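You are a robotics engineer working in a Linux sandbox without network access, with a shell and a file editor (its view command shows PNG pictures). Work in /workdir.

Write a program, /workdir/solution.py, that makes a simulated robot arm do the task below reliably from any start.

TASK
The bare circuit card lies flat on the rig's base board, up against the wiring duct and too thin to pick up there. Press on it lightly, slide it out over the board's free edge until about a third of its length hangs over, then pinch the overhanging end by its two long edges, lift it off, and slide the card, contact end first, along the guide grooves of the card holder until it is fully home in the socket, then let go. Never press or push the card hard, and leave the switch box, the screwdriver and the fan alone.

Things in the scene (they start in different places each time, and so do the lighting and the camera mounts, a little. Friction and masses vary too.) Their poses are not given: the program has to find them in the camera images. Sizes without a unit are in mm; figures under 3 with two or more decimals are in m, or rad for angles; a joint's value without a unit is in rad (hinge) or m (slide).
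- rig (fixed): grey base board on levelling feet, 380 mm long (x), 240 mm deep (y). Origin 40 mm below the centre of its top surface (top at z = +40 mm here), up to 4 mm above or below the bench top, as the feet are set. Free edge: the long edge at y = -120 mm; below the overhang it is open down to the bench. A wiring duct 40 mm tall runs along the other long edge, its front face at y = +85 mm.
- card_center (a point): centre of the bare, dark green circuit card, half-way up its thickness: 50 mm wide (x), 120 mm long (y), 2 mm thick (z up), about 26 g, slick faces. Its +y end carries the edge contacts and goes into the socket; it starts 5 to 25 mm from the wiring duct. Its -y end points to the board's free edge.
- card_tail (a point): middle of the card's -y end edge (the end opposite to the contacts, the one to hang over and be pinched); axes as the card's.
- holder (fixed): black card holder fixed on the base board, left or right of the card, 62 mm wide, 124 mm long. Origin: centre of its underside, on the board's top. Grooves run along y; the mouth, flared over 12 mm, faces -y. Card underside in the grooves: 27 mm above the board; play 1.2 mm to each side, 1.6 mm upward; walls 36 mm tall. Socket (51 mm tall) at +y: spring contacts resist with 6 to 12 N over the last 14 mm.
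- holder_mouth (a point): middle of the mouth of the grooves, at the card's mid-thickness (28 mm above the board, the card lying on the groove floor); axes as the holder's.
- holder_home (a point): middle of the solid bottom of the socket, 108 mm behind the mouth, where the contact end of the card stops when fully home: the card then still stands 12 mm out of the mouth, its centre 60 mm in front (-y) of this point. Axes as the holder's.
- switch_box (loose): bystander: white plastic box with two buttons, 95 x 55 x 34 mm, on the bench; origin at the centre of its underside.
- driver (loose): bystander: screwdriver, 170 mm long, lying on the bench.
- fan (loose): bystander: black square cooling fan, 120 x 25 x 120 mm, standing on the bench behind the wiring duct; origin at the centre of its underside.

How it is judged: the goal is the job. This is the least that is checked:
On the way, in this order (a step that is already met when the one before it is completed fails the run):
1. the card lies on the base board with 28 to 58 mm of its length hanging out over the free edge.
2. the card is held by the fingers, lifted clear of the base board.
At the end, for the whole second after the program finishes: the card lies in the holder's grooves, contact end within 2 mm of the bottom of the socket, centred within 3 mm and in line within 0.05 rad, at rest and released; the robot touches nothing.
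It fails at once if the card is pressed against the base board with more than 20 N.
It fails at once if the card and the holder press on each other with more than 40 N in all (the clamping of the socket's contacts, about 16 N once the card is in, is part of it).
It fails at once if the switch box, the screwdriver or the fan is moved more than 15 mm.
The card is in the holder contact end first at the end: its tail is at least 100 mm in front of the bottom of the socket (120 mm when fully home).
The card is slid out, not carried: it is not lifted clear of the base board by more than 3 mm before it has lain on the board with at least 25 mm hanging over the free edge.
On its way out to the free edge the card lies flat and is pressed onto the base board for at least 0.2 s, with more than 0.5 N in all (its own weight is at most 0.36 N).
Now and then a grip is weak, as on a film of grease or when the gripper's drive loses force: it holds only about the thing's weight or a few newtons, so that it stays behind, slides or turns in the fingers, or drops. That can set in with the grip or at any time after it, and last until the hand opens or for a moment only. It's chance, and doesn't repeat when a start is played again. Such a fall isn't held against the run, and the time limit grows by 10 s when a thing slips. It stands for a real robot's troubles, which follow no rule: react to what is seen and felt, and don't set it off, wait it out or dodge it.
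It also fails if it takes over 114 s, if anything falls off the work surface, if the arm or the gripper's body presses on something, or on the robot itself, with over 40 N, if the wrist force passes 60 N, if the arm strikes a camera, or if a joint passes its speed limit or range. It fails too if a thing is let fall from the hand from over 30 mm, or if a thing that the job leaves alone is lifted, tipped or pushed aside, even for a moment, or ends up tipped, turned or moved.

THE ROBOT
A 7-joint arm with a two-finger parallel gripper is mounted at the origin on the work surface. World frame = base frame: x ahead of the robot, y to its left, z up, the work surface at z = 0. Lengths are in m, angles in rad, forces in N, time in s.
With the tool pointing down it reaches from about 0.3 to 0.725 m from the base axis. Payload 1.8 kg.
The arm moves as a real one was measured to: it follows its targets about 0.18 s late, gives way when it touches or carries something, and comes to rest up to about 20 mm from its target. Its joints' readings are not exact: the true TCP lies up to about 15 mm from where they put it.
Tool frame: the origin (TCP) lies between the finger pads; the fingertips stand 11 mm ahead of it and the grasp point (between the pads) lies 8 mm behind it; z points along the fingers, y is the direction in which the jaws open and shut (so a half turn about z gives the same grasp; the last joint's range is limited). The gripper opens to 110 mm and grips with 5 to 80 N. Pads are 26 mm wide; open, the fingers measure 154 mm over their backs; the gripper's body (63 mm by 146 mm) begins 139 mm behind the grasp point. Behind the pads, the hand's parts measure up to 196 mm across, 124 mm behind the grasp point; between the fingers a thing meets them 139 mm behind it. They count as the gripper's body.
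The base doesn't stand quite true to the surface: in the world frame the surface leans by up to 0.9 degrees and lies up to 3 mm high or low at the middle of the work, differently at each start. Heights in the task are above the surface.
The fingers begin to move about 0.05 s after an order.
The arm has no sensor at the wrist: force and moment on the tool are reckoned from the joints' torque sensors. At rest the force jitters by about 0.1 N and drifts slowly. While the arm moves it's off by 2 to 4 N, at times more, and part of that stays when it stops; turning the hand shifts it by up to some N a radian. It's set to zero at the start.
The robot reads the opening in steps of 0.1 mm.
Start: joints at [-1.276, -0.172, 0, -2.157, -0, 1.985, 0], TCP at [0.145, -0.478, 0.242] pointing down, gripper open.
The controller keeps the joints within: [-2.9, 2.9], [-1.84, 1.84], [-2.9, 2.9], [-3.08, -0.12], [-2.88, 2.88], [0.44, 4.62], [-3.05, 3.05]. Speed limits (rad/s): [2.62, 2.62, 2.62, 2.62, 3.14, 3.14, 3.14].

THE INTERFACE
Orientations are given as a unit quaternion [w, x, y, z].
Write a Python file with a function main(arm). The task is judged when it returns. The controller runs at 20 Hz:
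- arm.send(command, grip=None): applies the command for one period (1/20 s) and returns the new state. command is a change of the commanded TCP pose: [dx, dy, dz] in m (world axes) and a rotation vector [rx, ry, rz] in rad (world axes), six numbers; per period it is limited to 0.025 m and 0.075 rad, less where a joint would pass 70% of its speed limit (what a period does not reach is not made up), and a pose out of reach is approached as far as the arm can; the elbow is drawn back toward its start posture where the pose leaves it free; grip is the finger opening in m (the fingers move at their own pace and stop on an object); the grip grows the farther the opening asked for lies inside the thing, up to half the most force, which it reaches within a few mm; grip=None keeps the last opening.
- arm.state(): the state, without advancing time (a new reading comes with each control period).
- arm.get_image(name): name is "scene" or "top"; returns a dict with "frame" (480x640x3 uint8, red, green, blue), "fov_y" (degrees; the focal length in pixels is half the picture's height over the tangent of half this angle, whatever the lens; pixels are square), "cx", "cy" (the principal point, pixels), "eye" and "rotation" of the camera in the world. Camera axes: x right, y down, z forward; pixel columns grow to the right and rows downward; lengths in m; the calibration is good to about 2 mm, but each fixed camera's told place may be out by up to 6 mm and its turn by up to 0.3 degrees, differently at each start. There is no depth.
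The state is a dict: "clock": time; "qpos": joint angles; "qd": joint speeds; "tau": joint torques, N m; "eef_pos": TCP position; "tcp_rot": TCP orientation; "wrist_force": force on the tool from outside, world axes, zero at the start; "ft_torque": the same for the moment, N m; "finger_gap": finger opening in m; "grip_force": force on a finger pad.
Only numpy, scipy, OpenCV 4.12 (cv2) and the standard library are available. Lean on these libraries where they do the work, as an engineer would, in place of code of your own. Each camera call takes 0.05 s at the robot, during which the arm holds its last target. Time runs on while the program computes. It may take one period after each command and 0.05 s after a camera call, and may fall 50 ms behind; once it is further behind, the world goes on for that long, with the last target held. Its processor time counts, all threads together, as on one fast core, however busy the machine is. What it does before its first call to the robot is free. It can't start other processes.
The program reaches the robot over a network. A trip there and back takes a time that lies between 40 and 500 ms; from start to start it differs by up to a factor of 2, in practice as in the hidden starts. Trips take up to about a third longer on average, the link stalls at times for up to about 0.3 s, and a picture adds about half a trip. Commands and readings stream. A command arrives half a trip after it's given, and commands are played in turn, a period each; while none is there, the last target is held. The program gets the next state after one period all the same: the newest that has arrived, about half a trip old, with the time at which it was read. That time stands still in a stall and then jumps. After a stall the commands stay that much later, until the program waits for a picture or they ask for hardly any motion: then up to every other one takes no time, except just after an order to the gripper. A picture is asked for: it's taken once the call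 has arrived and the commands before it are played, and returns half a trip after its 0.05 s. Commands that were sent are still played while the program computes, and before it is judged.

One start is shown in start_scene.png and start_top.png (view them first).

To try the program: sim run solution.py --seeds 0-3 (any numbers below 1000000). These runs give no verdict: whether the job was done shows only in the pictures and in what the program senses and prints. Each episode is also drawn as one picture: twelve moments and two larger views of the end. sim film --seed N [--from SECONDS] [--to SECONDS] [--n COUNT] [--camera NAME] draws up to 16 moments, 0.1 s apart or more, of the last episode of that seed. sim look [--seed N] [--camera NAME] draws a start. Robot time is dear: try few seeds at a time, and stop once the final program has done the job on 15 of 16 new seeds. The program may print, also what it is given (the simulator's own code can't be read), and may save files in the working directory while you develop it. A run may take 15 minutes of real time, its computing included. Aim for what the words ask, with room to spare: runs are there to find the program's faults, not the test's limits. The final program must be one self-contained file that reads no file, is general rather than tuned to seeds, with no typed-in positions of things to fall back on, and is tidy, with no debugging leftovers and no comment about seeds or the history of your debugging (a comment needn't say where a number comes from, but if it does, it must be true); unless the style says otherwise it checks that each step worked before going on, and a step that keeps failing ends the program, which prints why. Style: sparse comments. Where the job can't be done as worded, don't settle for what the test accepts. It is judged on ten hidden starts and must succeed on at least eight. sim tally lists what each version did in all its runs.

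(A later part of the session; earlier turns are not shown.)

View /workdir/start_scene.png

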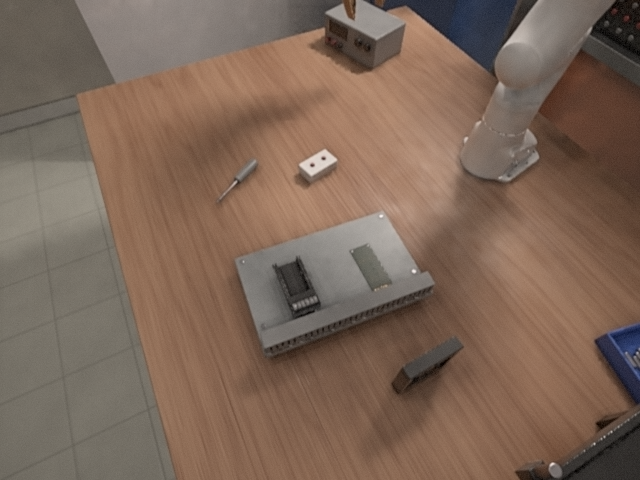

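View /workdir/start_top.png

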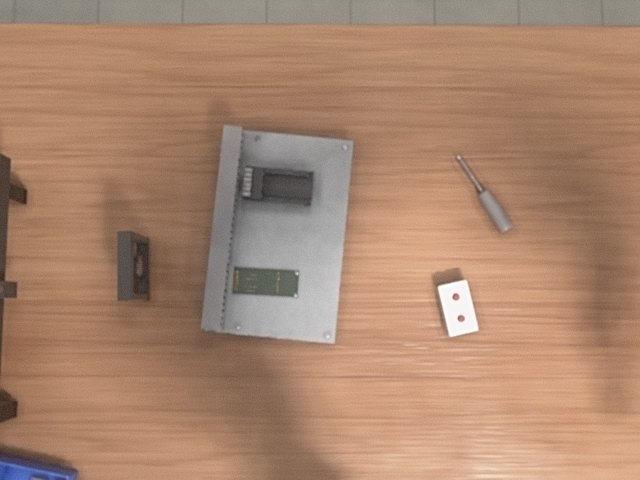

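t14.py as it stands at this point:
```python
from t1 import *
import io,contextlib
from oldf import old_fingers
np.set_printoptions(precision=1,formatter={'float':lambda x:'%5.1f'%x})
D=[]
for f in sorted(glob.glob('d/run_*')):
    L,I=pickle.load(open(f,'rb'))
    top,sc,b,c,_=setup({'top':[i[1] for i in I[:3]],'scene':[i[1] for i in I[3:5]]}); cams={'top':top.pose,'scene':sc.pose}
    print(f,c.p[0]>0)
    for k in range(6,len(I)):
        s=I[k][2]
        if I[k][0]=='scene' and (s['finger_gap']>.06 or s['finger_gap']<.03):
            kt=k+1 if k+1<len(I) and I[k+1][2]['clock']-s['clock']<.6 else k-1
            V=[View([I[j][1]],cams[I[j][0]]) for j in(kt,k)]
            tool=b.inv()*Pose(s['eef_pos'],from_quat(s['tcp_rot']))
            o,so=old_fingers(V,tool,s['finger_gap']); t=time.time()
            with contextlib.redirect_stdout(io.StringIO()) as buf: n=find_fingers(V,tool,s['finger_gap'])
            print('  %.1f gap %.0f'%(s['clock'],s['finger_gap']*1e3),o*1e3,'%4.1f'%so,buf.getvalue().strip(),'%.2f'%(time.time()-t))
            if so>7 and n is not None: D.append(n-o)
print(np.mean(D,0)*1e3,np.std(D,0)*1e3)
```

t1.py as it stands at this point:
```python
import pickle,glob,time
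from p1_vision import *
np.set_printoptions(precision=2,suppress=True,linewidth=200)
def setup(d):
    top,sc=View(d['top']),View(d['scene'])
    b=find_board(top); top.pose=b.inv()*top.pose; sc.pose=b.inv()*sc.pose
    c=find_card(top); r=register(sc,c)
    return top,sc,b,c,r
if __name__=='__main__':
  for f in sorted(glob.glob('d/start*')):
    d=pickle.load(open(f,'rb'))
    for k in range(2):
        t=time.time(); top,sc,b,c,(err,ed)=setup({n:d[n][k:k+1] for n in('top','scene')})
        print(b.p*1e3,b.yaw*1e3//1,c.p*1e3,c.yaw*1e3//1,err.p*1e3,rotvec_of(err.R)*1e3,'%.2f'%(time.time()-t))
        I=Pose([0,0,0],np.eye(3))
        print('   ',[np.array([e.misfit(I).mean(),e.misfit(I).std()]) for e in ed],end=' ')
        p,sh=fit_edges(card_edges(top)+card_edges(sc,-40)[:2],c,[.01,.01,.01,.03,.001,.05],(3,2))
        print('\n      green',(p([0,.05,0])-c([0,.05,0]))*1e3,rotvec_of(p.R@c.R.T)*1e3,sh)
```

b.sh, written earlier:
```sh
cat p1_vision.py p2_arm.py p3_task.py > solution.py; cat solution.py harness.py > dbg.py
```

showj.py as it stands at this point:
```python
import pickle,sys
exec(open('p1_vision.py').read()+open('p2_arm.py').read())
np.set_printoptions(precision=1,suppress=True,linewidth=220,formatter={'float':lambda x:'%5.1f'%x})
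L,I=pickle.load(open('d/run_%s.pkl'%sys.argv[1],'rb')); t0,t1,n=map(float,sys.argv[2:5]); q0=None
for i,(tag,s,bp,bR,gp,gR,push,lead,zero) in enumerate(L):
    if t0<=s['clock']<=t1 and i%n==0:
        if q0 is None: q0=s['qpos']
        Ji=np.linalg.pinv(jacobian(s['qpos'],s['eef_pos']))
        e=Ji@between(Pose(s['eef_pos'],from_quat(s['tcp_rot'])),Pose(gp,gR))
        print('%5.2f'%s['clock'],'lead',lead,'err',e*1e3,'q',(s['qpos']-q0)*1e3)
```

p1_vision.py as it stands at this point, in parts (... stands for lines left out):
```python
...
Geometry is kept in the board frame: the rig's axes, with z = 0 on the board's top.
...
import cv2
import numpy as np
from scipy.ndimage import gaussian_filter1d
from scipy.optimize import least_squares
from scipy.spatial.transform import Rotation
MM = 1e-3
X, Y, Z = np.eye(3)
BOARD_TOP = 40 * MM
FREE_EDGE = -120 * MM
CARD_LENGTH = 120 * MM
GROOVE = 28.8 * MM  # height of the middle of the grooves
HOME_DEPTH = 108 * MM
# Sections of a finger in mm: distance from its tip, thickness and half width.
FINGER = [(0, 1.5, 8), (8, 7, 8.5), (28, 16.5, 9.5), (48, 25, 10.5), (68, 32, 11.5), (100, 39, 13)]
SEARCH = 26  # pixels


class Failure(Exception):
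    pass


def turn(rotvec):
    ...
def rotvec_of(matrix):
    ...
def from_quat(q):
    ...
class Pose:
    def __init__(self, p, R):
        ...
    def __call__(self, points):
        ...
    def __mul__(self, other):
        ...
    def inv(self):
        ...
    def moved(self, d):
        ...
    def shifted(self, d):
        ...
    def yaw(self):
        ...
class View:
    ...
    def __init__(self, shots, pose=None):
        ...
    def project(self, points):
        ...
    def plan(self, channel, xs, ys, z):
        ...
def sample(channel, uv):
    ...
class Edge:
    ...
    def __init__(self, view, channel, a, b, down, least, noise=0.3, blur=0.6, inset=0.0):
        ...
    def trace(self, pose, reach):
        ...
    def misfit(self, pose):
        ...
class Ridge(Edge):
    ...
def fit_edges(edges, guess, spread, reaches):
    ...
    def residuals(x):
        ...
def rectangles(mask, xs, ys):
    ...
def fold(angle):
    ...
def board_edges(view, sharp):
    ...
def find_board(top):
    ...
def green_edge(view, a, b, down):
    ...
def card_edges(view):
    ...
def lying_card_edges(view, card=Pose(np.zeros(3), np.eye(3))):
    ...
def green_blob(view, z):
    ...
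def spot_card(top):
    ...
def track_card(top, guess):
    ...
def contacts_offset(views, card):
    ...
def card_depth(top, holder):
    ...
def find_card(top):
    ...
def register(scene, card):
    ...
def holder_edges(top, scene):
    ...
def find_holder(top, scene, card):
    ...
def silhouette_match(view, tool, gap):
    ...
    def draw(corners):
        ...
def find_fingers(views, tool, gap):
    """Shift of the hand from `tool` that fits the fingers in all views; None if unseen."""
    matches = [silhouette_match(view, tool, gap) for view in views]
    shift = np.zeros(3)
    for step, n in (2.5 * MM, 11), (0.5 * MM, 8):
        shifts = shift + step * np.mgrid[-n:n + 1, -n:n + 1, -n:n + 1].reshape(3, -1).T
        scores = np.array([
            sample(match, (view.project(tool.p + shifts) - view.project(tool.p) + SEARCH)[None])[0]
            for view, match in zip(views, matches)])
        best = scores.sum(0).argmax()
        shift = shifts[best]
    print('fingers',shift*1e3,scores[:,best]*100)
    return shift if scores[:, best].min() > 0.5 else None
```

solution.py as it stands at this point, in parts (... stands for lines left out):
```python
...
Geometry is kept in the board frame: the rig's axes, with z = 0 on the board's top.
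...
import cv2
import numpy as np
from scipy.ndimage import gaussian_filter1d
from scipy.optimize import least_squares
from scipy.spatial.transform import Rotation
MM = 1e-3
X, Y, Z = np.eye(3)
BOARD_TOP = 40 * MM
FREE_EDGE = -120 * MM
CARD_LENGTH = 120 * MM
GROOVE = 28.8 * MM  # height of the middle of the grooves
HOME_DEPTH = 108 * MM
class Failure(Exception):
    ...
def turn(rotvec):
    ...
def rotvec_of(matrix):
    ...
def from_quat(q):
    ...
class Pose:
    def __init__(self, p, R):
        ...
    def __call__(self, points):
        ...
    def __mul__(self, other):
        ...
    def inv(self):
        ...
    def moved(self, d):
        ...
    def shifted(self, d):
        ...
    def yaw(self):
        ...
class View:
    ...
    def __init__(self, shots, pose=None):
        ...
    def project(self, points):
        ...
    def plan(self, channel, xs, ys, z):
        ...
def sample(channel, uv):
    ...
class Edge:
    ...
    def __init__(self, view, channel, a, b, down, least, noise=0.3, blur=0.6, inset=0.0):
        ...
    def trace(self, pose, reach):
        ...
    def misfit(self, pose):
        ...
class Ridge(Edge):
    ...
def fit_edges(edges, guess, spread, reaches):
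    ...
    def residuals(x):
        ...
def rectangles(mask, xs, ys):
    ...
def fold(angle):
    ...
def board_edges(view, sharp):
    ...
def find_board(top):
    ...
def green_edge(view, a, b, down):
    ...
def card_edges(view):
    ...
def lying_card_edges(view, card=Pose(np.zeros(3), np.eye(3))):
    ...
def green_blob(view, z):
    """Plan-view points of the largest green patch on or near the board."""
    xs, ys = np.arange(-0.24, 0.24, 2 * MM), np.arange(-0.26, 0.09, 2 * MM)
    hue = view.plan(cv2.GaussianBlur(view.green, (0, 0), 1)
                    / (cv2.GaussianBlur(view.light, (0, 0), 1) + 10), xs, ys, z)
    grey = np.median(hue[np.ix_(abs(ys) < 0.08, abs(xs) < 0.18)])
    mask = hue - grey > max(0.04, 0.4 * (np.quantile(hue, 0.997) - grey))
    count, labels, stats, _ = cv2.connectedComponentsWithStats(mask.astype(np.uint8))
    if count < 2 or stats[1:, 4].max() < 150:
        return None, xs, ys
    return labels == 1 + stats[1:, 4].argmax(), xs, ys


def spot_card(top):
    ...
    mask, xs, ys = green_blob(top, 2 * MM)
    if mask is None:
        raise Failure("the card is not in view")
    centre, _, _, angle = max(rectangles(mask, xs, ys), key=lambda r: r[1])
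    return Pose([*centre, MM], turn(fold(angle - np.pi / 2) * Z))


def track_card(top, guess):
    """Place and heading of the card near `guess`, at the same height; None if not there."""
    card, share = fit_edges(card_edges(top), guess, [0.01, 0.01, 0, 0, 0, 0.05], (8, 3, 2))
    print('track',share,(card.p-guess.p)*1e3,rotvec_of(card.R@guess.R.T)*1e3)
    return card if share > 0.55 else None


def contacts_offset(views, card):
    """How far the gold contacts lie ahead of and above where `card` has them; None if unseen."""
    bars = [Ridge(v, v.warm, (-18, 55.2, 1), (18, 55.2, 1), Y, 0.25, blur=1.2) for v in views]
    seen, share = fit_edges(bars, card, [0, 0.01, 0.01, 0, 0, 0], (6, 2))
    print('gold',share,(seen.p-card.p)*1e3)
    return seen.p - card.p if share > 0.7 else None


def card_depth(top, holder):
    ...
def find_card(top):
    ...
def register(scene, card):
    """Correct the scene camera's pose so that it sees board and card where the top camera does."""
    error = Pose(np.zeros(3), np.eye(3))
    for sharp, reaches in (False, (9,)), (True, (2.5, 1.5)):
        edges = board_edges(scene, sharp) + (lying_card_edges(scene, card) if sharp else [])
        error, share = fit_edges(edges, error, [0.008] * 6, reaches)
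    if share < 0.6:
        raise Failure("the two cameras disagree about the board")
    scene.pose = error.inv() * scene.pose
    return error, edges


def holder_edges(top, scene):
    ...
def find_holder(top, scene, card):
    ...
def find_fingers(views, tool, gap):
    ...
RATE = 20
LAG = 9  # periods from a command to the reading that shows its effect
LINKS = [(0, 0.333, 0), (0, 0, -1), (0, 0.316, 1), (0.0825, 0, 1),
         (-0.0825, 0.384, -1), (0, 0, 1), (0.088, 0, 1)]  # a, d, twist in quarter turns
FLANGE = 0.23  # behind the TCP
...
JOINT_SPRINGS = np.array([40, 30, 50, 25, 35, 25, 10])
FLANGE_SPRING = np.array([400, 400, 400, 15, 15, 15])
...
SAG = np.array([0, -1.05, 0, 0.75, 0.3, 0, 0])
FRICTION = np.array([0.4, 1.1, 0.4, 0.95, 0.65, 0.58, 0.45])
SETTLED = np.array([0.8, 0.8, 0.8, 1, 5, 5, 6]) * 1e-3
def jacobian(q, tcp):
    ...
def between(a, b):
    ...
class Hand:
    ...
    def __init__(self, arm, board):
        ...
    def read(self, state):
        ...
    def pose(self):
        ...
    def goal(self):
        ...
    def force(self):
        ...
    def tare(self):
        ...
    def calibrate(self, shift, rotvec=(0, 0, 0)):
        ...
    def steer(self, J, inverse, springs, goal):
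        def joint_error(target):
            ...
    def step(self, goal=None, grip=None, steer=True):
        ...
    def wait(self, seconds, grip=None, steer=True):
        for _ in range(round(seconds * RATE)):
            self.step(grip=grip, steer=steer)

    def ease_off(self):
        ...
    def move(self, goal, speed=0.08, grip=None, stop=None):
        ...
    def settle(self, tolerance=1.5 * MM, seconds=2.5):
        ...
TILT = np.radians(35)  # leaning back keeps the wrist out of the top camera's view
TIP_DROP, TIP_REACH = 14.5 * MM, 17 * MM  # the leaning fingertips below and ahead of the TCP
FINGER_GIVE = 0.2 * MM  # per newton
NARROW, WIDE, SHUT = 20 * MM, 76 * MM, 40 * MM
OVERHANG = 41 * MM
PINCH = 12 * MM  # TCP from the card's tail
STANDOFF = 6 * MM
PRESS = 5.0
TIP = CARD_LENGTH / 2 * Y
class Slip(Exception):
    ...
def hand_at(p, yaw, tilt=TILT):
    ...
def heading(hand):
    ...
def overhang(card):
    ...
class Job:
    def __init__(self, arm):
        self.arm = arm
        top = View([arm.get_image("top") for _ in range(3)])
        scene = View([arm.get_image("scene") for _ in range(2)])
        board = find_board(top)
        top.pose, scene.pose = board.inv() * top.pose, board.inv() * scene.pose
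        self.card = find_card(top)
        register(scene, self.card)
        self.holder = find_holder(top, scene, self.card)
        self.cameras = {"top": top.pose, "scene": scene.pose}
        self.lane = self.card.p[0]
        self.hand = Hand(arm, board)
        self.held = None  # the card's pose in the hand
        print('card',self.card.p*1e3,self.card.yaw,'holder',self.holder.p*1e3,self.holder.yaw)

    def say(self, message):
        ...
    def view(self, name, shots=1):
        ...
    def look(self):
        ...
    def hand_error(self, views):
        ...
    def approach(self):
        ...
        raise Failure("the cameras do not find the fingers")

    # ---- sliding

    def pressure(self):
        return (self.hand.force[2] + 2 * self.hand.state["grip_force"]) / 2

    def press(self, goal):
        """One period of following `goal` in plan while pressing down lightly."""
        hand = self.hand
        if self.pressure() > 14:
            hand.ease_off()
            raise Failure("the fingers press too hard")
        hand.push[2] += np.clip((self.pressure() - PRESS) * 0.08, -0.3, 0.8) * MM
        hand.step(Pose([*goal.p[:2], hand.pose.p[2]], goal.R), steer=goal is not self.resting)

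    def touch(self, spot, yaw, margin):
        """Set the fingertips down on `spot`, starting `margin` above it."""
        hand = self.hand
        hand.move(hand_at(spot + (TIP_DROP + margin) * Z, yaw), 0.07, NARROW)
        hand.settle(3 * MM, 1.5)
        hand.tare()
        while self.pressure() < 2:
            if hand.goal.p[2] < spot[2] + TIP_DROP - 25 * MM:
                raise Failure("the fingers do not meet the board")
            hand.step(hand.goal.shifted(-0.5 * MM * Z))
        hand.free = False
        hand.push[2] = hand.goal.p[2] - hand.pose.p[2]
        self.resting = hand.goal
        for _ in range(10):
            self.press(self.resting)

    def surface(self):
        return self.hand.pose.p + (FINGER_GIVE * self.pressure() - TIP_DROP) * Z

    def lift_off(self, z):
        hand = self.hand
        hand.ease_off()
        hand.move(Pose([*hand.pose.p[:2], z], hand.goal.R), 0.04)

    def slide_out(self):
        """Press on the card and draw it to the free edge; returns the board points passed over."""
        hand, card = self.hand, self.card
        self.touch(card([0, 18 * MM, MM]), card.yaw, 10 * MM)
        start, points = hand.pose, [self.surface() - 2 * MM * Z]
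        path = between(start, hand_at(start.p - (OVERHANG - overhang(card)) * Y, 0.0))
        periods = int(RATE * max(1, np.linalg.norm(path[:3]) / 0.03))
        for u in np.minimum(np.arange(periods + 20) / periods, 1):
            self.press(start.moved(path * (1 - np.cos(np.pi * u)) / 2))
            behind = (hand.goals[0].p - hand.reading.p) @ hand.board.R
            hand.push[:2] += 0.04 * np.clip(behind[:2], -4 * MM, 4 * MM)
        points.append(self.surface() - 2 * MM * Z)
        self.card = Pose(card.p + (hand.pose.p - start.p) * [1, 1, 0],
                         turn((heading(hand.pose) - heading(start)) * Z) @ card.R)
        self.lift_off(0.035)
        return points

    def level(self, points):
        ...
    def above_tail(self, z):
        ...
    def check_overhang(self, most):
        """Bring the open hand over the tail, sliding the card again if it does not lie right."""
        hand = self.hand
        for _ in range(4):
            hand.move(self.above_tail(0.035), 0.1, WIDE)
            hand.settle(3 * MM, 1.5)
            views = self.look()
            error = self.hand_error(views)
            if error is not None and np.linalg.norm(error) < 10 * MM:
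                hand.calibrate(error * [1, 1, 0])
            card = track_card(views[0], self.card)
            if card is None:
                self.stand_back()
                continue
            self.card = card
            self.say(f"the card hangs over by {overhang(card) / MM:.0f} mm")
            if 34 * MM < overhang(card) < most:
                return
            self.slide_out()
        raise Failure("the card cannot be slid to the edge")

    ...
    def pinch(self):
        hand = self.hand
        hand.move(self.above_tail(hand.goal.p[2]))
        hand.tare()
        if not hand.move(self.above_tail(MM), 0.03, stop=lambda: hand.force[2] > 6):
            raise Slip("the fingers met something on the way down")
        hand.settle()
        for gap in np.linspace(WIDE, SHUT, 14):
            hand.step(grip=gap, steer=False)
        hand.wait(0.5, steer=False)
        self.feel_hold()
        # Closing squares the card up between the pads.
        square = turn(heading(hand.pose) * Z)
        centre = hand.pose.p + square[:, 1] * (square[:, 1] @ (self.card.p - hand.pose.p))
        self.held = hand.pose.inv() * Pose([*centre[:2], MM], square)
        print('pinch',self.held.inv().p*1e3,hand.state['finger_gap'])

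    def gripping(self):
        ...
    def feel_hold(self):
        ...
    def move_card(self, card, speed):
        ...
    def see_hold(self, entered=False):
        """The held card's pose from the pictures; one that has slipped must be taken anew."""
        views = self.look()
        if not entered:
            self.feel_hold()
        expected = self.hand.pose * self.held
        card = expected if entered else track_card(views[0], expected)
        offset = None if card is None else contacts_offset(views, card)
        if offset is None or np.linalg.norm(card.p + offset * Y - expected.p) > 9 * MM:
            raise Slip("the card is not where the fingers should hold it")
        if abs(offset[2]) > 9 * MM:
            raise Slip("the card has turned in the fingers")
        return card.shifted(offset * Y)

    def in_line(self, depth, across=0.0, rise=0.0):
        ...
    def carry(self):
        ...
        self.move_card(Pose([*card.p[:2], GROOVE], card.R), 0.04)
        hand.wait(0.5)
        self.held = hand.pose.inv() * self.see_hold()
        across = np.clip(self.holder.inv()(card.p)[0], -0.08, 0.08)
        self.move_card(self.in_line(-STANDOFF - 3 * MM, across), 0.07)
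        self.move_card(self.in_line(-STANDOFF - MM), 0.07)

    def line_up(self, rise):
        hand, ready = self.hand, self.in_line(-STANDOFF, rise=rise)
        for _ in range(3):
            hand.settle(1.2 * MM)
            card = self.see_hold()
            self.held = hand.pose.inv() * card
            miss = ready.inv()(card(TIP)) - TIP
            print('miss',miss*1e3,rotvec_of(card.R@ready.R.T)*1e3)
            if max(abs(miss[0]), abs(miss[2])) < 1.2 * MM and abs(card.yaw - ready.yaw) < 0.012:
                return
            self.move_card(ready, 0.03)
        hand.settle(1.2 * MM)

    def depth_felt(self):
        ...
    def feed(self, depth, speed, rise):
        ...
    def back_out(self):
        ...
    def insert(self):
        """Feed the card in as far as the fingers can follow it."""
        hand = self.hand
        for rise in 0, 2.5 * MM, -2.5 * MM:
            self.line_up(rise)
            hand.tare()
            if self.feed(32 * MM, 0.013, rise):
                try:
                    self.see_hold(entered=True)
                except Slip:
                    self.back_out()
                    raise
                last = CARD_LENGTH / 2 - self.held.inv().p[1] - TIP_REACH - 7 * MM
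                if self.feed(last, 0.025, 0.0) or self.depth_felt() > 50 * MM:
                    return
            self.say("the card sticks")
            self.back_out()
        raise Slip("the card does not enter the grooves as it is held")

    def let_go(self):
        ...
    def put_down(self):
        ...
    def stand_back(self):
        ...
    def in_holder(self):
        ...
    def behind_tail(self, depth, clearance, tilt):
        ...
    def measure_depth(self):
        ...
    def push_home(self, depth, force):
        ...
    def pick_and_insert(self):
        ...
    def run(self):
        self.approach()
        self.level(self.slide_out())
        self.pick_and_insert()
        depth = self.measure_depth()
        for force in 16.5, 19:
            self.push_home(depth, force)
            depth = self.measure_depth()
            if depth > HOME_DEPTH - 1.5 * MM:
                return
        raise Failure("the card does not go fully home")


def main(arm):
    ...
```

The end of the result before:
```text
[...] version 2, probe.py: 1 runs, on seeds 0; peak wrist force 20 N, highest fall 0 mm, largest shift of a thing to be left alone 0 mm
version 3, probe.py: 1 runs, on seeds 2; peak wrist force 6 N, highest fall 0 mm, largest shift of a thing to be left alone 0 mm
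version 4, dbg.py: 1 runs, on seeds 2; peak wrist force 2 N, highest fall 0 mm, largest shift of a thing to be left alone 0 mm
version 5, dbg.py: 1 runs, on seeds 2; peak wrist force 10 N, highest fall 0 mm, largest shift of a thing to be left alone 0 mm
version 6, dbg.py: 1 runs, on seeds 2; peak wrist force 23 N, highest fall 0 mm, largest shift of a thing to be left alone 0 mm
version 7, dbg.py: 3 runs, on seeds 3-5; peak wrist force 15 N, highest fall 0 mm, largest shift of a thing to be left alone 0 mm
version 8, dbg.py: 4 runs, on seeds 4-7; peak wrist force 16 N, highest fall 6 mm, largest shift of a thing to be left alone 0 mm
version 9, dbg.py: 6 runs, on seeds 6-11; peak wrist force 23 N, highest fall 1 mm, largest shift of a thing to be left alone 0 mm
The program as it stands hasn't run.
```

```bash
cd /workdir; python3 t14.py; cat oldf.py; cat ims.py
```

```text
d/run_3948510.pkl True
  7.5 gap 20 [ -7.5   6.5  -4.0]  7.7 fingers [ -8.0  12.0  -5.0] [ 78.8  86.1] 0.02
  27.4 gap 76 [ -4.5   6.0  -3.5]  9.2 fingers [ -6.0   9.5  -5.5] [ 86.8  94.5] 0.01
d/run_4063219.pkl False
  6.0 gap 20 [-13.5  10.0   1.5]  4.1 fingers [-11.5  10.5   8.5] [ 72.8  83.3] 0.02
  24.5 gap 76 [-13.5   9.0  -0.5]  7.9 fingers [ -9.5  11.5   2.5] [ 84.7  86.4] 0.02
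d/run_4127276.pkl True
  6.4 gap 20 [ -3.0   4.0  -2.0] 11.2 fingers [ -3.5   9.0  -3.5] [ 89.0  89.8] 0.01
  18.0 gap 76 [ -3.0   4.5   1.0] 12.8 fingers [ -3.0   8.0   1.0] [ 80.5  95.7] 0.01
d/run_4147281.pkl True
  6.8 gap 20 [  0.0   8.5  -0.5] 15.6 fingers [  0.5  15.0  -3.5] [ 87.7  88.1] 0.01
  19.9 gap 76 [  1.0   9.5   1.0] 10.7 fingers [  0.0  17.0   2.5] [ 68.1  77.0] 0.02
d/run_4168295.pkl False
  7.4 gap 20 [ -7.5   8.5  -6.5] 13.9 fingers [ -6.0  14.5  -4.5] [ 67.6  84.3] 0.01
  27.4 gap 76 [ -6.0   9.0  -3.5] 14.9 fingers [ -5.5  12.5  -1.0] [ 86.0  93.5] 0.01
d/run_4184310.pkl True
  7.9 gap 20 [-11.5   6.5  -5.0]  5.8 fingers [-11.0  12.0  -3.5] [ 85.4  86.9] 0.01
  26.2 gap 76 [-12.0   8.0   5.5]  1.9 fingers [-10.0  10.0 -10.0] [ 82.1  77.2] 0.01
d/run_4292939.pkl False
  6.4 gap 20 [  1.5  10.0  -3.5] 17.1 fingers [  2.0  13.0  -2.5] [ 88.5  85.8] 0.01
  25.1 gap 76 [  3.5  11.0  -3.0] 15.1 fingers [  4.5  14.5  -7.0] [ 86.9  77.2] 0.01
  44.0 gap 76 [  3.5  11.5  -1.0] 14.6 fingers [  3.0  17.0  -1.0] [ 85.5  62.9] 0.01
d/run_4448582.pkl False
  6.4 gap 20 [ -6.0  10.0   3.5]  2.7 fingers [ -5.5   9.0   7.5] [ 77.2  87.4] 0.01
  8.1 gap 20 [ -1.5 -16.0 -15.5]  3.7 fingers [ -4.5   7.0   9.5] [ 89.5  86.3] 0.01
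  28.4 gap 76 [ -6.5 -24.5 -30.0]  1.3 fingers [ -3.0   6.5   4.5] [ 77.7  89.8] 0.01
d/run_4559425.pkl True
  6.9 gap 20 [ -7.5   6.0  -4.0]  9.4 fingers [ -7.0  10.5  -3.0] [ 86.9  90.9] 0.01
  26.2 gap 76 [ -6.0   8.0  -2.5]  9.5 fingers [ -5.0   9.5  -7.5] [ 86.4  81.4] 0.01
d/run_4566885.pkl False
  6.4 gap 20 [ -9.5   5.5  -2.0]  9.6 fingers [ -6.5  10.5   6.5] [ 81.9  84.3] 0.01
  25.5 gap 76 [ -6.5   6.5   2.0]  9.1 fingers [ -5.5  11.5  -5.5] [ 76.7  67.2] 0.01
[  0.6   4.5  -0.3] [  1.4   1.5   3.6]
from p1_vision import *
def old_fingers(views, tool, gap):
    """Shift of the hand from `tool`, found from the bright rims of the fingers' upper faces."""
    back = np.arange(4, 80, 6.0)
    outer = np.interp(back, [0, 8, 28, 48, 68, 100], [0.5, 4.5, 14, 22.5, 29.5, 36.5])
    rims = tool([(-0.013, s * (gap / 2 + w * MM), 0.011 - b * MM) for s in (-1, 1)
                 for ws in (outer, np.full_like(back, 1.5)) for b, w in zip(back, ws)])
    ridges = []
    for view in views:
        red = view.light + view.warm / 2
        ridge = cv2.GaussianBlur(red, (0, 0), 0.8) - cv2.GaussianBlur(red, (0, 0), 2.5)
        ridges.append(np.minimum(ridge, 20) * np.clip(view.warm / 40, 0, 1))
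    shift = np.zeros(3)
    for step, n in (2.5 * MM, 11), (0.5 * MM, 6):
        shifts = shift + step * np.mgrid[-n:n + 1, -n:n + 1, -n:n + 1].reshape(3, -1).T
        scores = np.array([
            sample(ridge, view.project(rims + shift)
                   + (view.project(rims.mean(0) + shifts)
                      - view.project(rims.mean(0) + shift))[:, None]).mean(1)
            for view, ridge in zip(views, ridges)])
        best = scores.sum(0).argmax()
        shift = shifts[best]
    return shift,scores[:,best].min() # scores[:, best].min() > 3 else None
import pickle,sys
from p1_vision import *
L,I=pickle.load(open('d/run_%s.pkl'%sys.argv[1],'rb')); t0,t1=map(float,sys.argv[2:4]); o=[];last=None
for n,im,s in I:
    if t0<=s['clock']<=t1 and (last is None or last[0]!=n or s['clock']-last[1]>2):
        u=View([im]).project(s['eef_pos']+[0,.04,0]).astype(int); u=np.clip(u,75,[565,405])
        z=cv2.resize(im['frame'][u[1]-75:u[1]+75,u[0]-75:u[0]+75,::-1],None,fx=3,fy=3,interpolation=cv2.INTER_CUBIC)
        cv2.putText(z,'%.1f'%s['clock'],(5,20),0,.7,(0,255,255),2); o.append(z); last=(n,s['clock'])
while len(o)%4: o.append(0*o[0])
cv2.imwrite('z.png',np.vstack([np.hstack(o[i:i+4]) for i in range(0,len(o),4)]))
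```

```bash
cd /workdir; cat > t15.py <<'E'
from t1 import *
import io,contextlib,sys
from oldf import old_fingers
rows=[]
for id in sys.argv[1:]:
    L,I=pickle.load(open('d/run_%s.pkl'%id,'rb'))
    top,sc,b,c,_=setup({'top':[i[1] for i in I[:3]],'scene':[i[1] for i in I[3:5]]}); cams={'top':top.pose,'scene':sc.pose}
    o=[]
    for k in range(6,len(I)):
        s=I[k][2]
        if I[k][0]=='scene' and (s['finger_gap']>.06 or s['finger_gap']<.03) and len(o)<4:
            kt=k+1 if k+1<len(I) and I[k+1][2]['clock']-s['clock']<.6 else k-1
            V=[View([I[j][1]],cams[I[j][0]]) for j in(kt,k)]
            tool=b.inv()*Pose(s['eef_pos'],from_quat(s['tcp_rot'])); gap=s['finger_gap']
            old,so=old_fingers(V,tool,gap); n=find_fingers(V,tool,gap)
            for v,j in zip(V,(kt,k)):
                u=v.project(tool([0,0,-.03])+old).astype(int); R=50;K=5
                z=cv2.resize(I[j][1]['frame'][u[1]-R:u[1]+R,u[0]-R:u[0]+R,::-1],None,fx=K,fy=K,interpolation=cv2.INTER_CUBIC)
                back,thick,half=np.array(FINGER).T*MM
                for sh,col in (old,(255,0,0)),(n,(0,0,255)):
                    for sg in -1,1:
                        f=v.project(tool([(x*h,sg*(gap/2+y*t),11*MM-bb) for bb,t,h in zip(back,thick,half) for x in(-1,1) for y in(0,1)])+sh)
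                        cv2.polylines(z,[cv2.convexHull(((f-u+R+.5)*K).astype(np.int32))],True,col,1)
                o.append(z)
    rows.append(np.hstack(o))
cv2.imwrite('z.png',np.vstack(rows))
E
python3 t15.py 4147281 4168295
```

View /workdir/z.png

```text
fingers [ 0.5 15.  -3.5] [87.67 88.14]
fingers [ 0.  17.   2.5] [68.1  76.99]
fingers [-6.  14.5 -4.5] [67.64 84.3 ]
fingers [-5.5 12.5 -1. ] [86.04 93.54]
```

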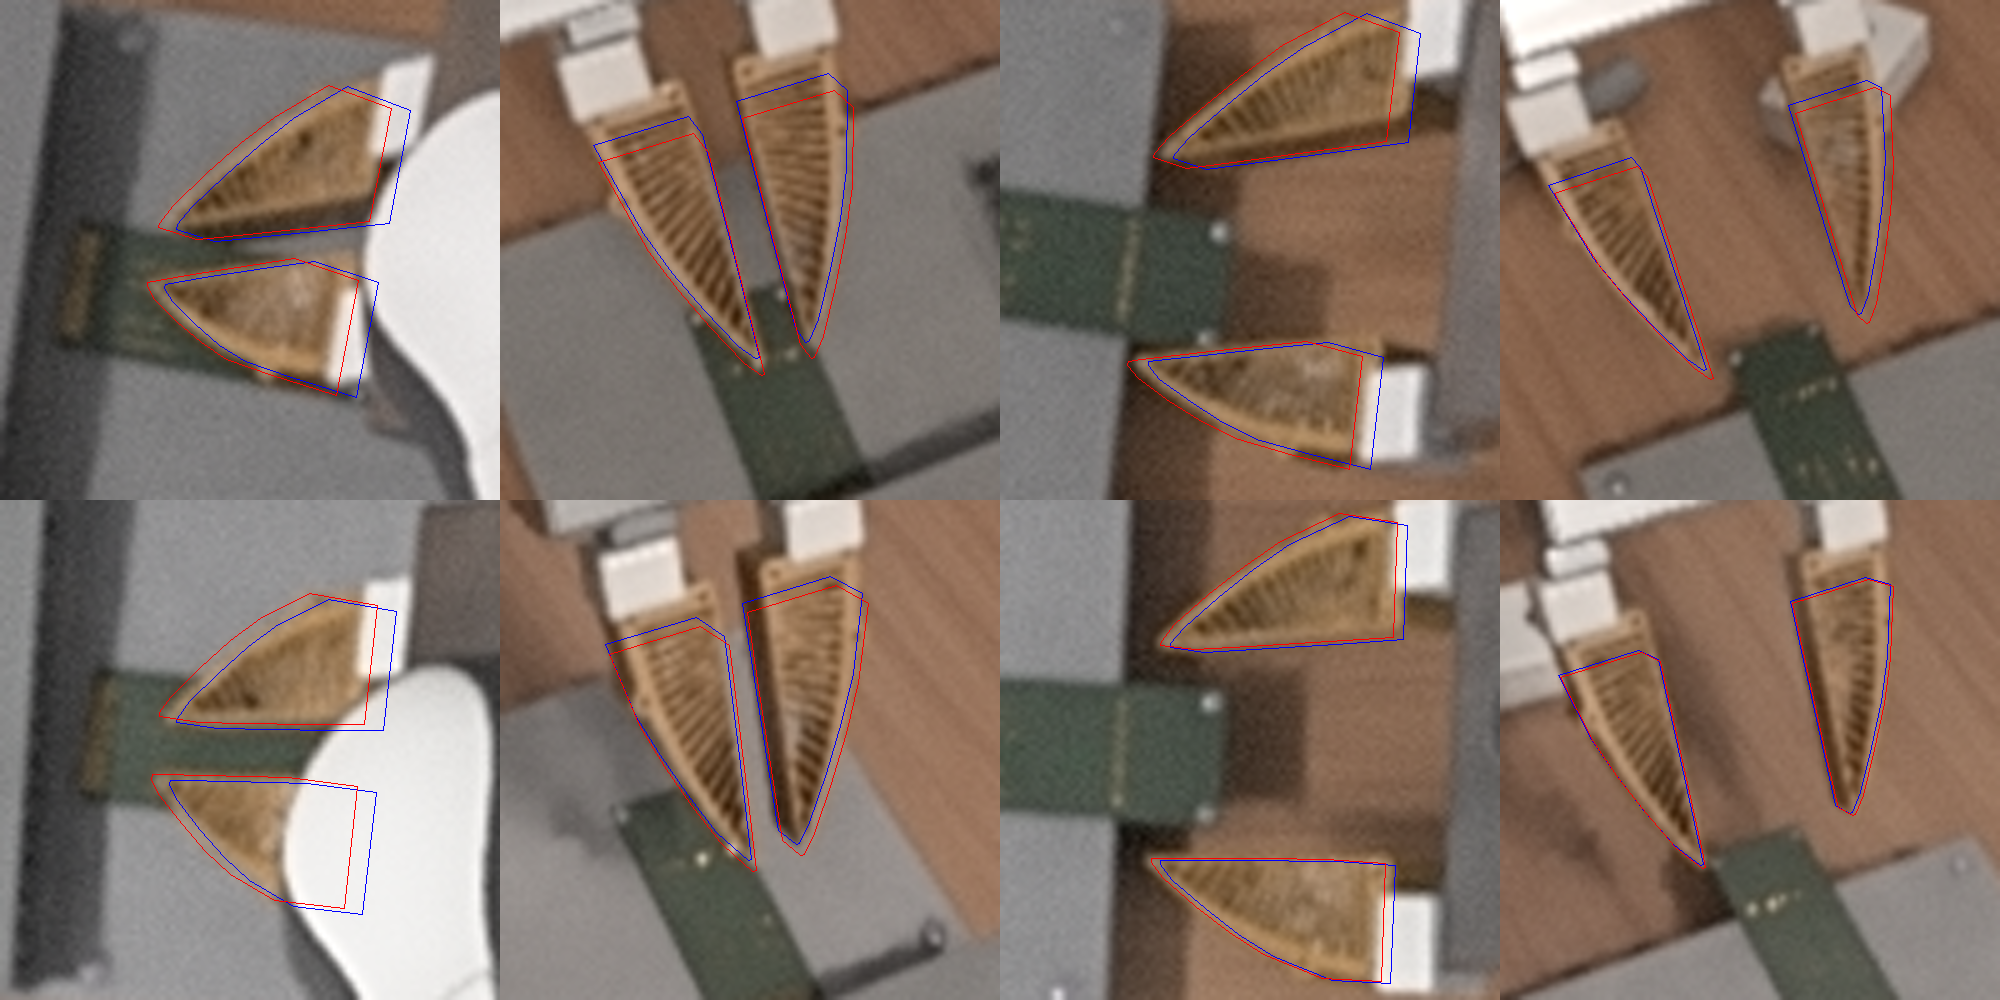

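```bash
cd /workdir; cat > t16.py <<'E'
from t1 import *
import p1_vision as P
import io,contextlib
from oldf import old_fingers
C=[]
for f in sorted(glob.glob('d/run_*')):
    L,I=pickle.load(open(f,'rb'))
    top,sc,b,c,_=setup({'top':[i[1] for i in I[:3]],'scene':[i[1] for i in I[3:5]]}); cams={'top':top.pose,'scene':sc.pose}
    for k in range(6,len(I)):
        s=I[k][2]
        if I[k][0]=='scene' and (s['finger_gap']>.06 or s['finger_gap']<.03):
            kt=k+1 if k+1<len(I) and I[k+1][2]['clock']-s['clock']<.6 else k-1
            V=[View([I[j][1]],cams[I[j][0]]) for j in(kt,k)]
            tool=b.inv()*Pose(s['eef_pos'],from_quat(s['tcp_rot']))
            o,so=old_fingers(V,tool,s['finger_gap'])
            if so>4: C.append((V,tool,s['finger_gap'],o))
F0=np.array(P.FINGER,float)
for dt in 0,1.5,3:
 for dh in 0,1.5,3:
  for db in 0,-3:
    F=F0+[db,dt,dh]; P.FINGER=F
    with contextlib.redirect_stdout(io.StringIO()) as buf: D=np.array([P.find_fingers(V,t,g)-o for V,t,g,o in C])*1e3
    sc=np.array([[float(x) for x in l.split('[')[2].strip(' ]').split()] for l in buf.getvalue().strip().split('\n')])
    print(dt,dh,db,D.mean(0),D.std(0),sc.mean(0),sc.min())
E
python3 t16.py
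```

```text
0 0 0 [0.67 4.31 0.22] [1.32 1.73 3.8 ] [82.24 84.18] 62.88
0 0 -3 [0.58 2.75 2.31] [1.27 1.7  3.88] [82.23 84.21] 63.22
0 1.5 0 [0.61 3.78 0.17] [1.38 1.69 4.14] [81.09 83.45] 62.3
0 1.5 -3 [0.47 2.25 2.06] [1.22 1.82 3.98] [81.19 83.46] 62.77
0 3 0 [ 0.56  3.19 -0.17] [1.3  1.89 4.29] [79.68 82.71] 61.87
0 3 -3 [0.47 1.67 1.86] [1.21 1.83 4.11] [79.76 82.64] 62.48
1.5 0 0 [0.69 3.22 2.31] [1.29 1.72 3.7 ] [81.75 83.62] 63.04
1.5 0 -3 [0.56 1.44 4.36] [1.14 1.72 4.04] [81.8  83.58] 62.43
1.5 1.5 0 [0.61 2.58 2.28] [1.23 1.84 3.61] [80.62 82.82] 62.9
1.5 1.5 -3 [0.64 0.69 4.53] [1.29 1.74 3.81] [80.75 82.81] 61.88
1.5 3 0 [0.53 2.22 2.22] [1.21 1.84 3.75] [79.17 81.94] 60.55
1.5 3 -3 [0.67 0.19 4.44] [1.26 1.9  3.75] [79.33 81.93] 61.13
3 0 0 [0.61 2.19 4.08] [1.23 1.79 3.64] [80.94 82.7 ] 62.86
3 0 -3 [0.64 0.31 6.22] [1.28 1.76 3.96] [81.08 82.74] 62.82
3 1.5 0 [0.61 1.56 3.92] [1.14 1.91 3.83] [79.74 81.84] 60.87
3 1.5 -3 [ 0.61 -0.08  6.25] [1.31 1.82 3.99] [79.94 81.89] 61.25
3 3 0 [0.72 1.31 3.81] [1.27 1.71 4.15] [78.15 80.93] 58.21
3 3 -3 [ 0.61 -0.33  6.14] [1.31 1.77 4.16] [78.36 81.05] 58.53
```

```bash
cd /workdir; cp p1_vision.py p1_old.py; python3 - <<'E'
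import re
def sub(f,pairs):
    s=open(f).read()
    s=re.sub(r"\n +print\('[a-z]+',[^\n]*","",s)
    for a,b in pairs:
        assert s.count(a)==1,(f,a)
        s=s.replace(a,b)
    open(f,'w').write(s)
sub('p1_vision.py',[
("SEARCH = 26  # pixels\n","COLOUR_LEAD = 4.5 * MM  # the fingers' blurred colour outline lies this far ahead of them\nSEARCH = 26  # pixels\n"),
("return shift if scores[:, best].min() > 0.5","return shift - COLOUR_LEAD * Y if scores[:, best].min() > 0.5"),
("    scene.pose = error.inv() * scene.pose\n    return error, edges\n","    scene.pose = error.inv() * scene.pose\n"),
('"""Plan-view points of the largest green patch on or near the board."""','"""Plan-view mask of the largest green patch on or near the board, with its axes."""'),
])
sub('p3_task.py',[
("        self.held = None  # the card's pose in the hand\n","        self.held = None  # the card's pose in the hand\n        self.heights = []  # sightings of the contact end above where `held` has it\n"),
("def press(self, goal):","def press(self, goal, steer=True):"),
("steer=goal is not self.resting)","steer=steer)"),
("""        self.resting = hand.goal
        for _ in range(10):
            self.press(self.resting)
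""","""        resting = hand.goal
        for _ in range(10):
            self.press(resting, steer=False)
"""),
("def slide_out(self):","def slide_out(self, margin):"),
("card.yaw, 10 * MM)\n        start","card.yaw, margin)\n        start"),
("            self.slide_out()\n","            self.slide_out(10 * MM)\n"),
("self.level(self.slide_out())","self.level(self.slide_out(17 * MM))"),
("np.linalg.norm(error) < 10 * MM","np.linalg.norm(error[:2]) < 10 * MM"),
("Pose([*centre[:2], MM], square)\n","Pose([*centre[:2], MM], square)\n        self.heights = []\n"),
("""        return card.shifted(offset * Y)
""","""        self.heights.append(offset[2])
        return card.shifted(offset * Y)
"""),
("""    def line_up(self, rise):
        hand, ready = self.hand, self.in_line(-STANDOFF, rise=rise)
        for _ in range(3):
            hand.settle(1.2 * MM)
            card = self.see_hold()
            self.held = hand.pose.inv() * card
""","""    def line_up(self, extra):
        \"\"\"Bring the contact end before the mouth; returns how far the card is raised to meet it.\"\"\"
        hand = self.hand
        for _ in range(3):
            hand.settle(1.2 * MM)
            card = self.see_hold()
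            self.held = hand.pose.inv() * card
            # The cameras tell height poorly, so only part of what they see is made up.
            rise = extra - np.clip(0.5 * np.mean(self.heights), -2.5 * MM, 2.5 * MM)
            ready = self.in_line(-STANDOFF, rise=rise)
"""),
("""                return
            self.move_card(ready, 0.03)
        hand.settle(1.2 * MM)
""","""                return rise
            self.move_card(ready, 0.03)
        hand.settle(1.2 * MM)
        return rise
"""),
("""        for rise in 0, 2.5 * MM, -2.5 * MM:
            self.line_up(rise)
""","""        for extra in 0, 2.5 * MM, -2.5 * MM:
            rise = self.line_up(extra)
"""),
])
E
cat >> harness.py <<'E'

def _wrap(n,fmt):
    f=globals()[n]
    def g(*a):
        r=f(*a); print('   ',n,fmt(r,a) if r is not None else None); return r
    globals()[n]=g
_wrap('find_fingers',lambda r,a:r*1e3); _wrap('contacts_offset',lambda r,a:r*1e3); _wrap('track_card',lambda r,a:(r.p-a[1].p)*1e3)
E
sh b.sh; grep -n "print(" solution.py; sim run dbg.py --seeds 4,8,12,13 2>&1 | grep -v drawn
```

```text
545:        print(f"{self.arm.state()['clock']:5.1f} s: {message}")
906:        print("The card is home.")
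908:        print("Stopped:", failure)
seed 4: ran (65.91 s, 0.16 s of it while the program computed)
  peaks (forces smoothed over 0.04 s; joint_speed as a share of its limit): {'wrist_N': 15.35, 'joint_speed': 0.33}
  printed:
        find_fingers [-11.    7.5  -3.5]
        find_fingers [ 2.  -1.5 -7. ]
        track_card [ 1.9 -1.4  0. ]
     26.4 s: the card hangs over by 40 mm
        track_card [-0.4 -0.6  0. ]
        contacts_offset [ 0.   0.2 -0.8]
        track_card [0.2 0.6 0. ]
        contacts_offset [ 0.  -0.7 -2.9]
        track_card [0.1 0.6 0. ]
        contacts_offset [ 0.  -0.8 -2.9]
        contacts_offset [ 0.   0.2 -1.5]
     51.1 s: the card is 83.1 mm into the holder
     64.4 s: the card is 107.5 mm into the holder
    The card is home.
    log 4184310
seed 8: ran (62.58 s, 0.16 s of it while the program computed)
  peaks (forces smoothed over 0.04 s; joint_speed as a share of its limit): {'wrist_N': 13.93, 'joint_speed': 0.23}
  printed:
        find_fingers [-5.5  4.5  7.5]
        find_fingers [ 3. -2.  6.]
        track_card [ 1.2 -1.2  0. ]
     25.0 s: the card hangs over by 40 mm
        track_card [-0.8  0.8  0. ]
        contacts_offset [ 0.  -0.2 -1.7]
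        track_card [1.2 0.7 0. ]
        contacts_offset [ 0.  -0.7  2. ]
        track_card [-0.2  1.   0. ]
        contacts_offset [ 0.  -1.2  1.3]
        contacts_offset [ 0.  -0.4 -0.3]
     47.7 s: the card is 80.8 mm into the holder
     61.1 s: the card is 107.9 mm into the holder
    The card is home.
    log 4448582
seed 12: ran (64.15 s, 0.12 s of it while the program computed)
  peaks (forces smoothed over 0.04 s; joint_speed as a share of its limit): {'wrist_N': 15.68, 'joint_speed': 0.36}
  printed:
        find_fingers [-6.5  9.  -3. ]
        find_fingers [ 1.  -1.  -5.5]
        track_card [ 3.1 -5.   0. ]
     27.1 s: the card hangs over by 43 mm
        track_card [0.2 2.1 0. ]
        contacts_offset [ 0.   1.9 -2.5]
        track_card [3.5 0.9 0. ]
        contacts_offset [ 0.  -1.1 -2.1]
        track_card [0.  1.2 0. ]
        contacts_offset [ 0.  -0.9 -1.4]
        contacts_offset [ 0.  -0.7 -5.3]
     50.3 s: the card is 83.6 mm into the holder
     62.7 s: the card is 107.8 mm into the holder
    The card is home.
    log 4141375
seed 13: ran (68.06 s, 0.21 s of it while the program computed)
  peaks (forces smoothed over 0.04 s; joint_speed as a share of its limit): {'wrist_N': 14.9, 'joint_speed': 0.33}
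  printed:
        find_fingers [-2.5 12.5 -3.5]
        find_fingers [ 1.5 -3.5  3. ]
        track_card [ 2.6 -1.9  0. ]
     27.3 s: the card hangs over by 41 mm
        track_card [-0.1 -0.   0. ]
        contacts_offset [0.  0.2 0.1]
        track_card [2.4 0.9 0. ]
        contacts_offset [ 0.  -1.2  2.7]
        track_card [-0.4  1.5  0. ]
        contacts_offset [ 0.  -1.2  3.1]
        contacts_offset [0.  0.1 2.4]
     53.1 s: the card is 80.1 mm into the holder
     66.6 s: the card is 107.8 mm into the holder
    The card is home.
    log 4515565
4 run
```

```bash
cd /workdir; awk 'length>100{print FILENAME":"FNR": "length": "$0}' p1_vision.py p2_arm.py p3_task.py; python3 - <<'E'
import ast,re
s=open('solution.py').read()
t=ast.parse(s)
names=[n.name for n in ast.walk(t) if isinstance(n,(ast.FunctionDef,ast.ClassDef))]+[x.id for n in t.body if isinstance(n,ast.Assign) for x in ast.walk(n.targets[0]) if isinstance(x,ast.Name)]
print([n for n in names if len(re.findall(r'\b'+n+r'\b',s))<2])
E
grep -n "#" solution.py
```

```text
p1_vision.py:117: 103:         fall = -(4 ** self.order) * gaussian_filter1d(profile, 4 * self.blur, axis=1, order=self.order)
p1_vision.py:159: 101:         yield np.array(centre) * MM, max(a, b) * MM, min(a, b) * MM, np.radians(angle + 90 * (a < b))
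p1_vision.py:264: 102:     card, share = fit_edges(lying_card_edges(top), spot_card(top), [0.01, 0.01, 0, 0, 0, 0.1], (5, 2))
p2_arm.py:120: 101:         for self.push in np.linspace(self.push, np.zeros(3), 4 + int(abs(self.push).max() / 0.0025)):
p2_arm.py:140: 106:             error = max(np.linalg.norm(d[3:]) * 0.08, np.linalg.norm(d[:3] + np.cross(d[3:], self.focus)))
p3_task.py:302: 105:             hand.move(hand_at([hand.goal.p[0], FREE_EDGE - OVERHANG + PINCH, hand.goal.p[2]], 0.0), 0.04)
['main', '__call__', '__mul__']
16:GROOVE = 28.8 * MM  # height of the middle of the grooves
18:# Sections of a finger in mm: distance from its tip, thickness and half width.
20:COLOUR_LEAD = 4.5 * MM  # the fingers' blurred colour outline lies this far ahead of them
21:SEARCH = 26  # pixels
64:# ---------------------------------------------------------------- vision
193:    # Colour is blurred more than brightness and fades a little inside the card's outline.
355:# ---------------------------------------------------------------- arm
358:LAG = 9  # periods from a command to the reading that shows its effect
360:         (-0.0825, 0.384, -1), (0, 0, 1), (0.088, 0, 1)]  # a, d, twist in quarter turns
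361:FLANGE = 0.23  # behind the TCP
362:# The arm yields like springs in its joints plus one at its flange.
365:# Spring torques, N m, at which the joints start to turn: SAG plus or minus FRICTION.
399:        self.free = True  # friction is learned only while nothing is touched
400:        self.push = np.zeros(3)  # added to the goal to make force
428:            # Small wrist errors are left alone; the first four joints make up for them.
459:        # Stay within what the controller plays in one period, so that `sent` remains true.
499:# ---------------------------------------------------------------- task
501:TILT = np.radians(35)  # leaning back keeps the wrist out of the top camera's view
502:TIP_DROP, TIP_REACH = 14.5 * MM, 17 * MM  # the leaning fingertips below and ahead of the TCP
503:FINGER_GIVE = 0.2 * MM  # per newton
506:PINCH = 12 * MM  # TCP from the card's tail
541:        self.held = None  # the card's pose in the hand
542:        self.heights = []  # sightings of the contact end above where `held` has it
574:    # ---- sliding
666:    # ---- carrying
679:        # Closing squares the card up between the pads.
734:            # The cameras tell height poorly, so only part of what they see is made up.
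826:    # ---- seating
```

```bash
cd /workdir; python3 - <<'E'
def sub(f,pairs):
    s=open(f).read()
    for a,b in pairs:
        assert s.count(a)==1,(f,a)
        s=s.replace(a,b)
    open(f,'w').write(s)
sub('p1_vision.py',[
("        fall = -(4 ** self.order) * gaussian_filter1d(profile, 4 * self.blur, axis=1, order=self.order)\n",
 "        fall = -gaussian_filter1d(profile, 4 * self.blur, order=self.order) * 4 ** self.order\n"),
("        yield np.array(centre) * MM, max(a, b) * MM, min(a, b) * MM, np.radians(angle + 90 * (a < b))\n",
 "        angle = np.radians(angle + 90 * (a < b))\n        yield np.array(centre) * MM, max(a, b) * MM, min(a, b) * MM, angle\n"),
("    card, share = fit_edges(lying_card_edges(top), spot_card(top), [0.01, 0.01, 0, 0, 0, 0.1], (5, 2))\n",
 "    card, share = fit_edges(lying_card_edges(top), spot_card(top),\n                            [0.01, 0.01, 0, 0, 0, 0.1], (5, 2))\n"),
])
sub('p2_arm.py',[
("        for self.push in np.linspace(self.push, np.zeros(3), 4 + int(abs(self.push).max() / 0.0025)):\n",
 "        periods = 4 + int(abs(self.push).max() / 0.0025)\n        for push in np.linspace(self.push, np.zeros(3), periods):\n            self.push = push\n"),
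("            error = max(np.linalg.norm(d[3:]) * 0.08, np.linalg.norm(d[:3] + np.cross(d[3:], self.focus)))\n",
 "            error = max(np.linalg.norm(d[3:]) * 0.08,\n                        np.linalg.norm(d[:3] + np.cross(d[3:], self.focus)))\n"),
])
sub('p3_task.py',[
("            hand.move(hand_at([hand.goal.p[0], FREE_EDGE - OVERHANG + PINCH, hand.goal.p[2]], 0.0), 0.04)\n",
 "            x, _, z = hand.goal.p\n            hand.move(hand_at([x, FREE_EDGE - OVERHANG + PINCH, z], 0.0), 0.04)\n"),
("so only part of what they see is made up.","so only half of what they see is corrected."),
])
E
sh b.sh; sim run solution.py --seeds 100-105 2>&1 | grep -v drawn
```

```text
seed 100: ran (59.75 s)
  peaks (forces smoothed over 0.04 s; joint_speed as a share of its limit): {'wrist_N': 13.38, 'joint_speed': 0.24}
  printed:
     24.7 s: the card hangs over by 38 mm
     44.8 s: the card is 81.3 mm into the holder
     58.4 s: the card is 107.5 mm into the holder
    The card is home.
seed 101: ran (62.44 s, 0.05 s of it while the program computed)
  peaks (forces smoothed over 0.04 s; joint_speed as a share of its limit): {'wrist_N': 13.85, 'joint_speed': 0.27}
  printed:
     26.4 s: the card hangs over by 39 mm
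     48.5 s: the card is 82.8 mm into the holder
     61.1 s: the card is 107.8 mm into the holder
    The card is home.
seed 102: ran (64.33 s, 0.07 s of it while the program computed)
  peaks (forces smoothed over 0.04 s; joint_speed as a share of its limit): {'wrist_N': 15.76, 'joint_speed': 0.33}
  printed:
     26.8 s: the card hangs over by 42 mm
     50.4 s: the card is 81.0 mm into the holder
     62.9 s: the card is 107.6 mm into the holder
    The card is home.
seed 103: ran (65.64 s, 0.08 s of it while the program computed)
  peaks (forces smoothed over 0.04 s; joint_speed as a share of its limit): {'wrist_N': 16.77, 'joint_speed': 0.29}
  printed:
     28.2 s: the card hangs over by 39 mm
     51.7 s: the card is 82.8 mm into the holder
     64.2 s: the card is 107.9 mm into the holder
    The card is home.
seed 104: ran (65.31 s)
  peaks (forces smoothed over 0.04 s; joint_speed as a share of its limit): {'wrist_N': 12.47, 'joint_speed': 0.23}
  printed:
     25.4 s: the card hangs over by 38 mm
     50.8 s: the card is 82.3 mm into the holder
     63.9 s: the card is 107.4 mm into the holder
    The card is home.
seed 105: ran (64.19 s)
  peaks (forces smoothed over 0.04 s; joint_speed as a share of its limit): {'wrist_N': 15.99, 'joint_speed': 0.31}
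  printed:
     27.0 s: the card hangs over by 37 mm
     49.3 s: the card is 81.0 mm into the holder
     62.8 s: the card is 107.1 mm into the holder
    The card is home.
6 run
```

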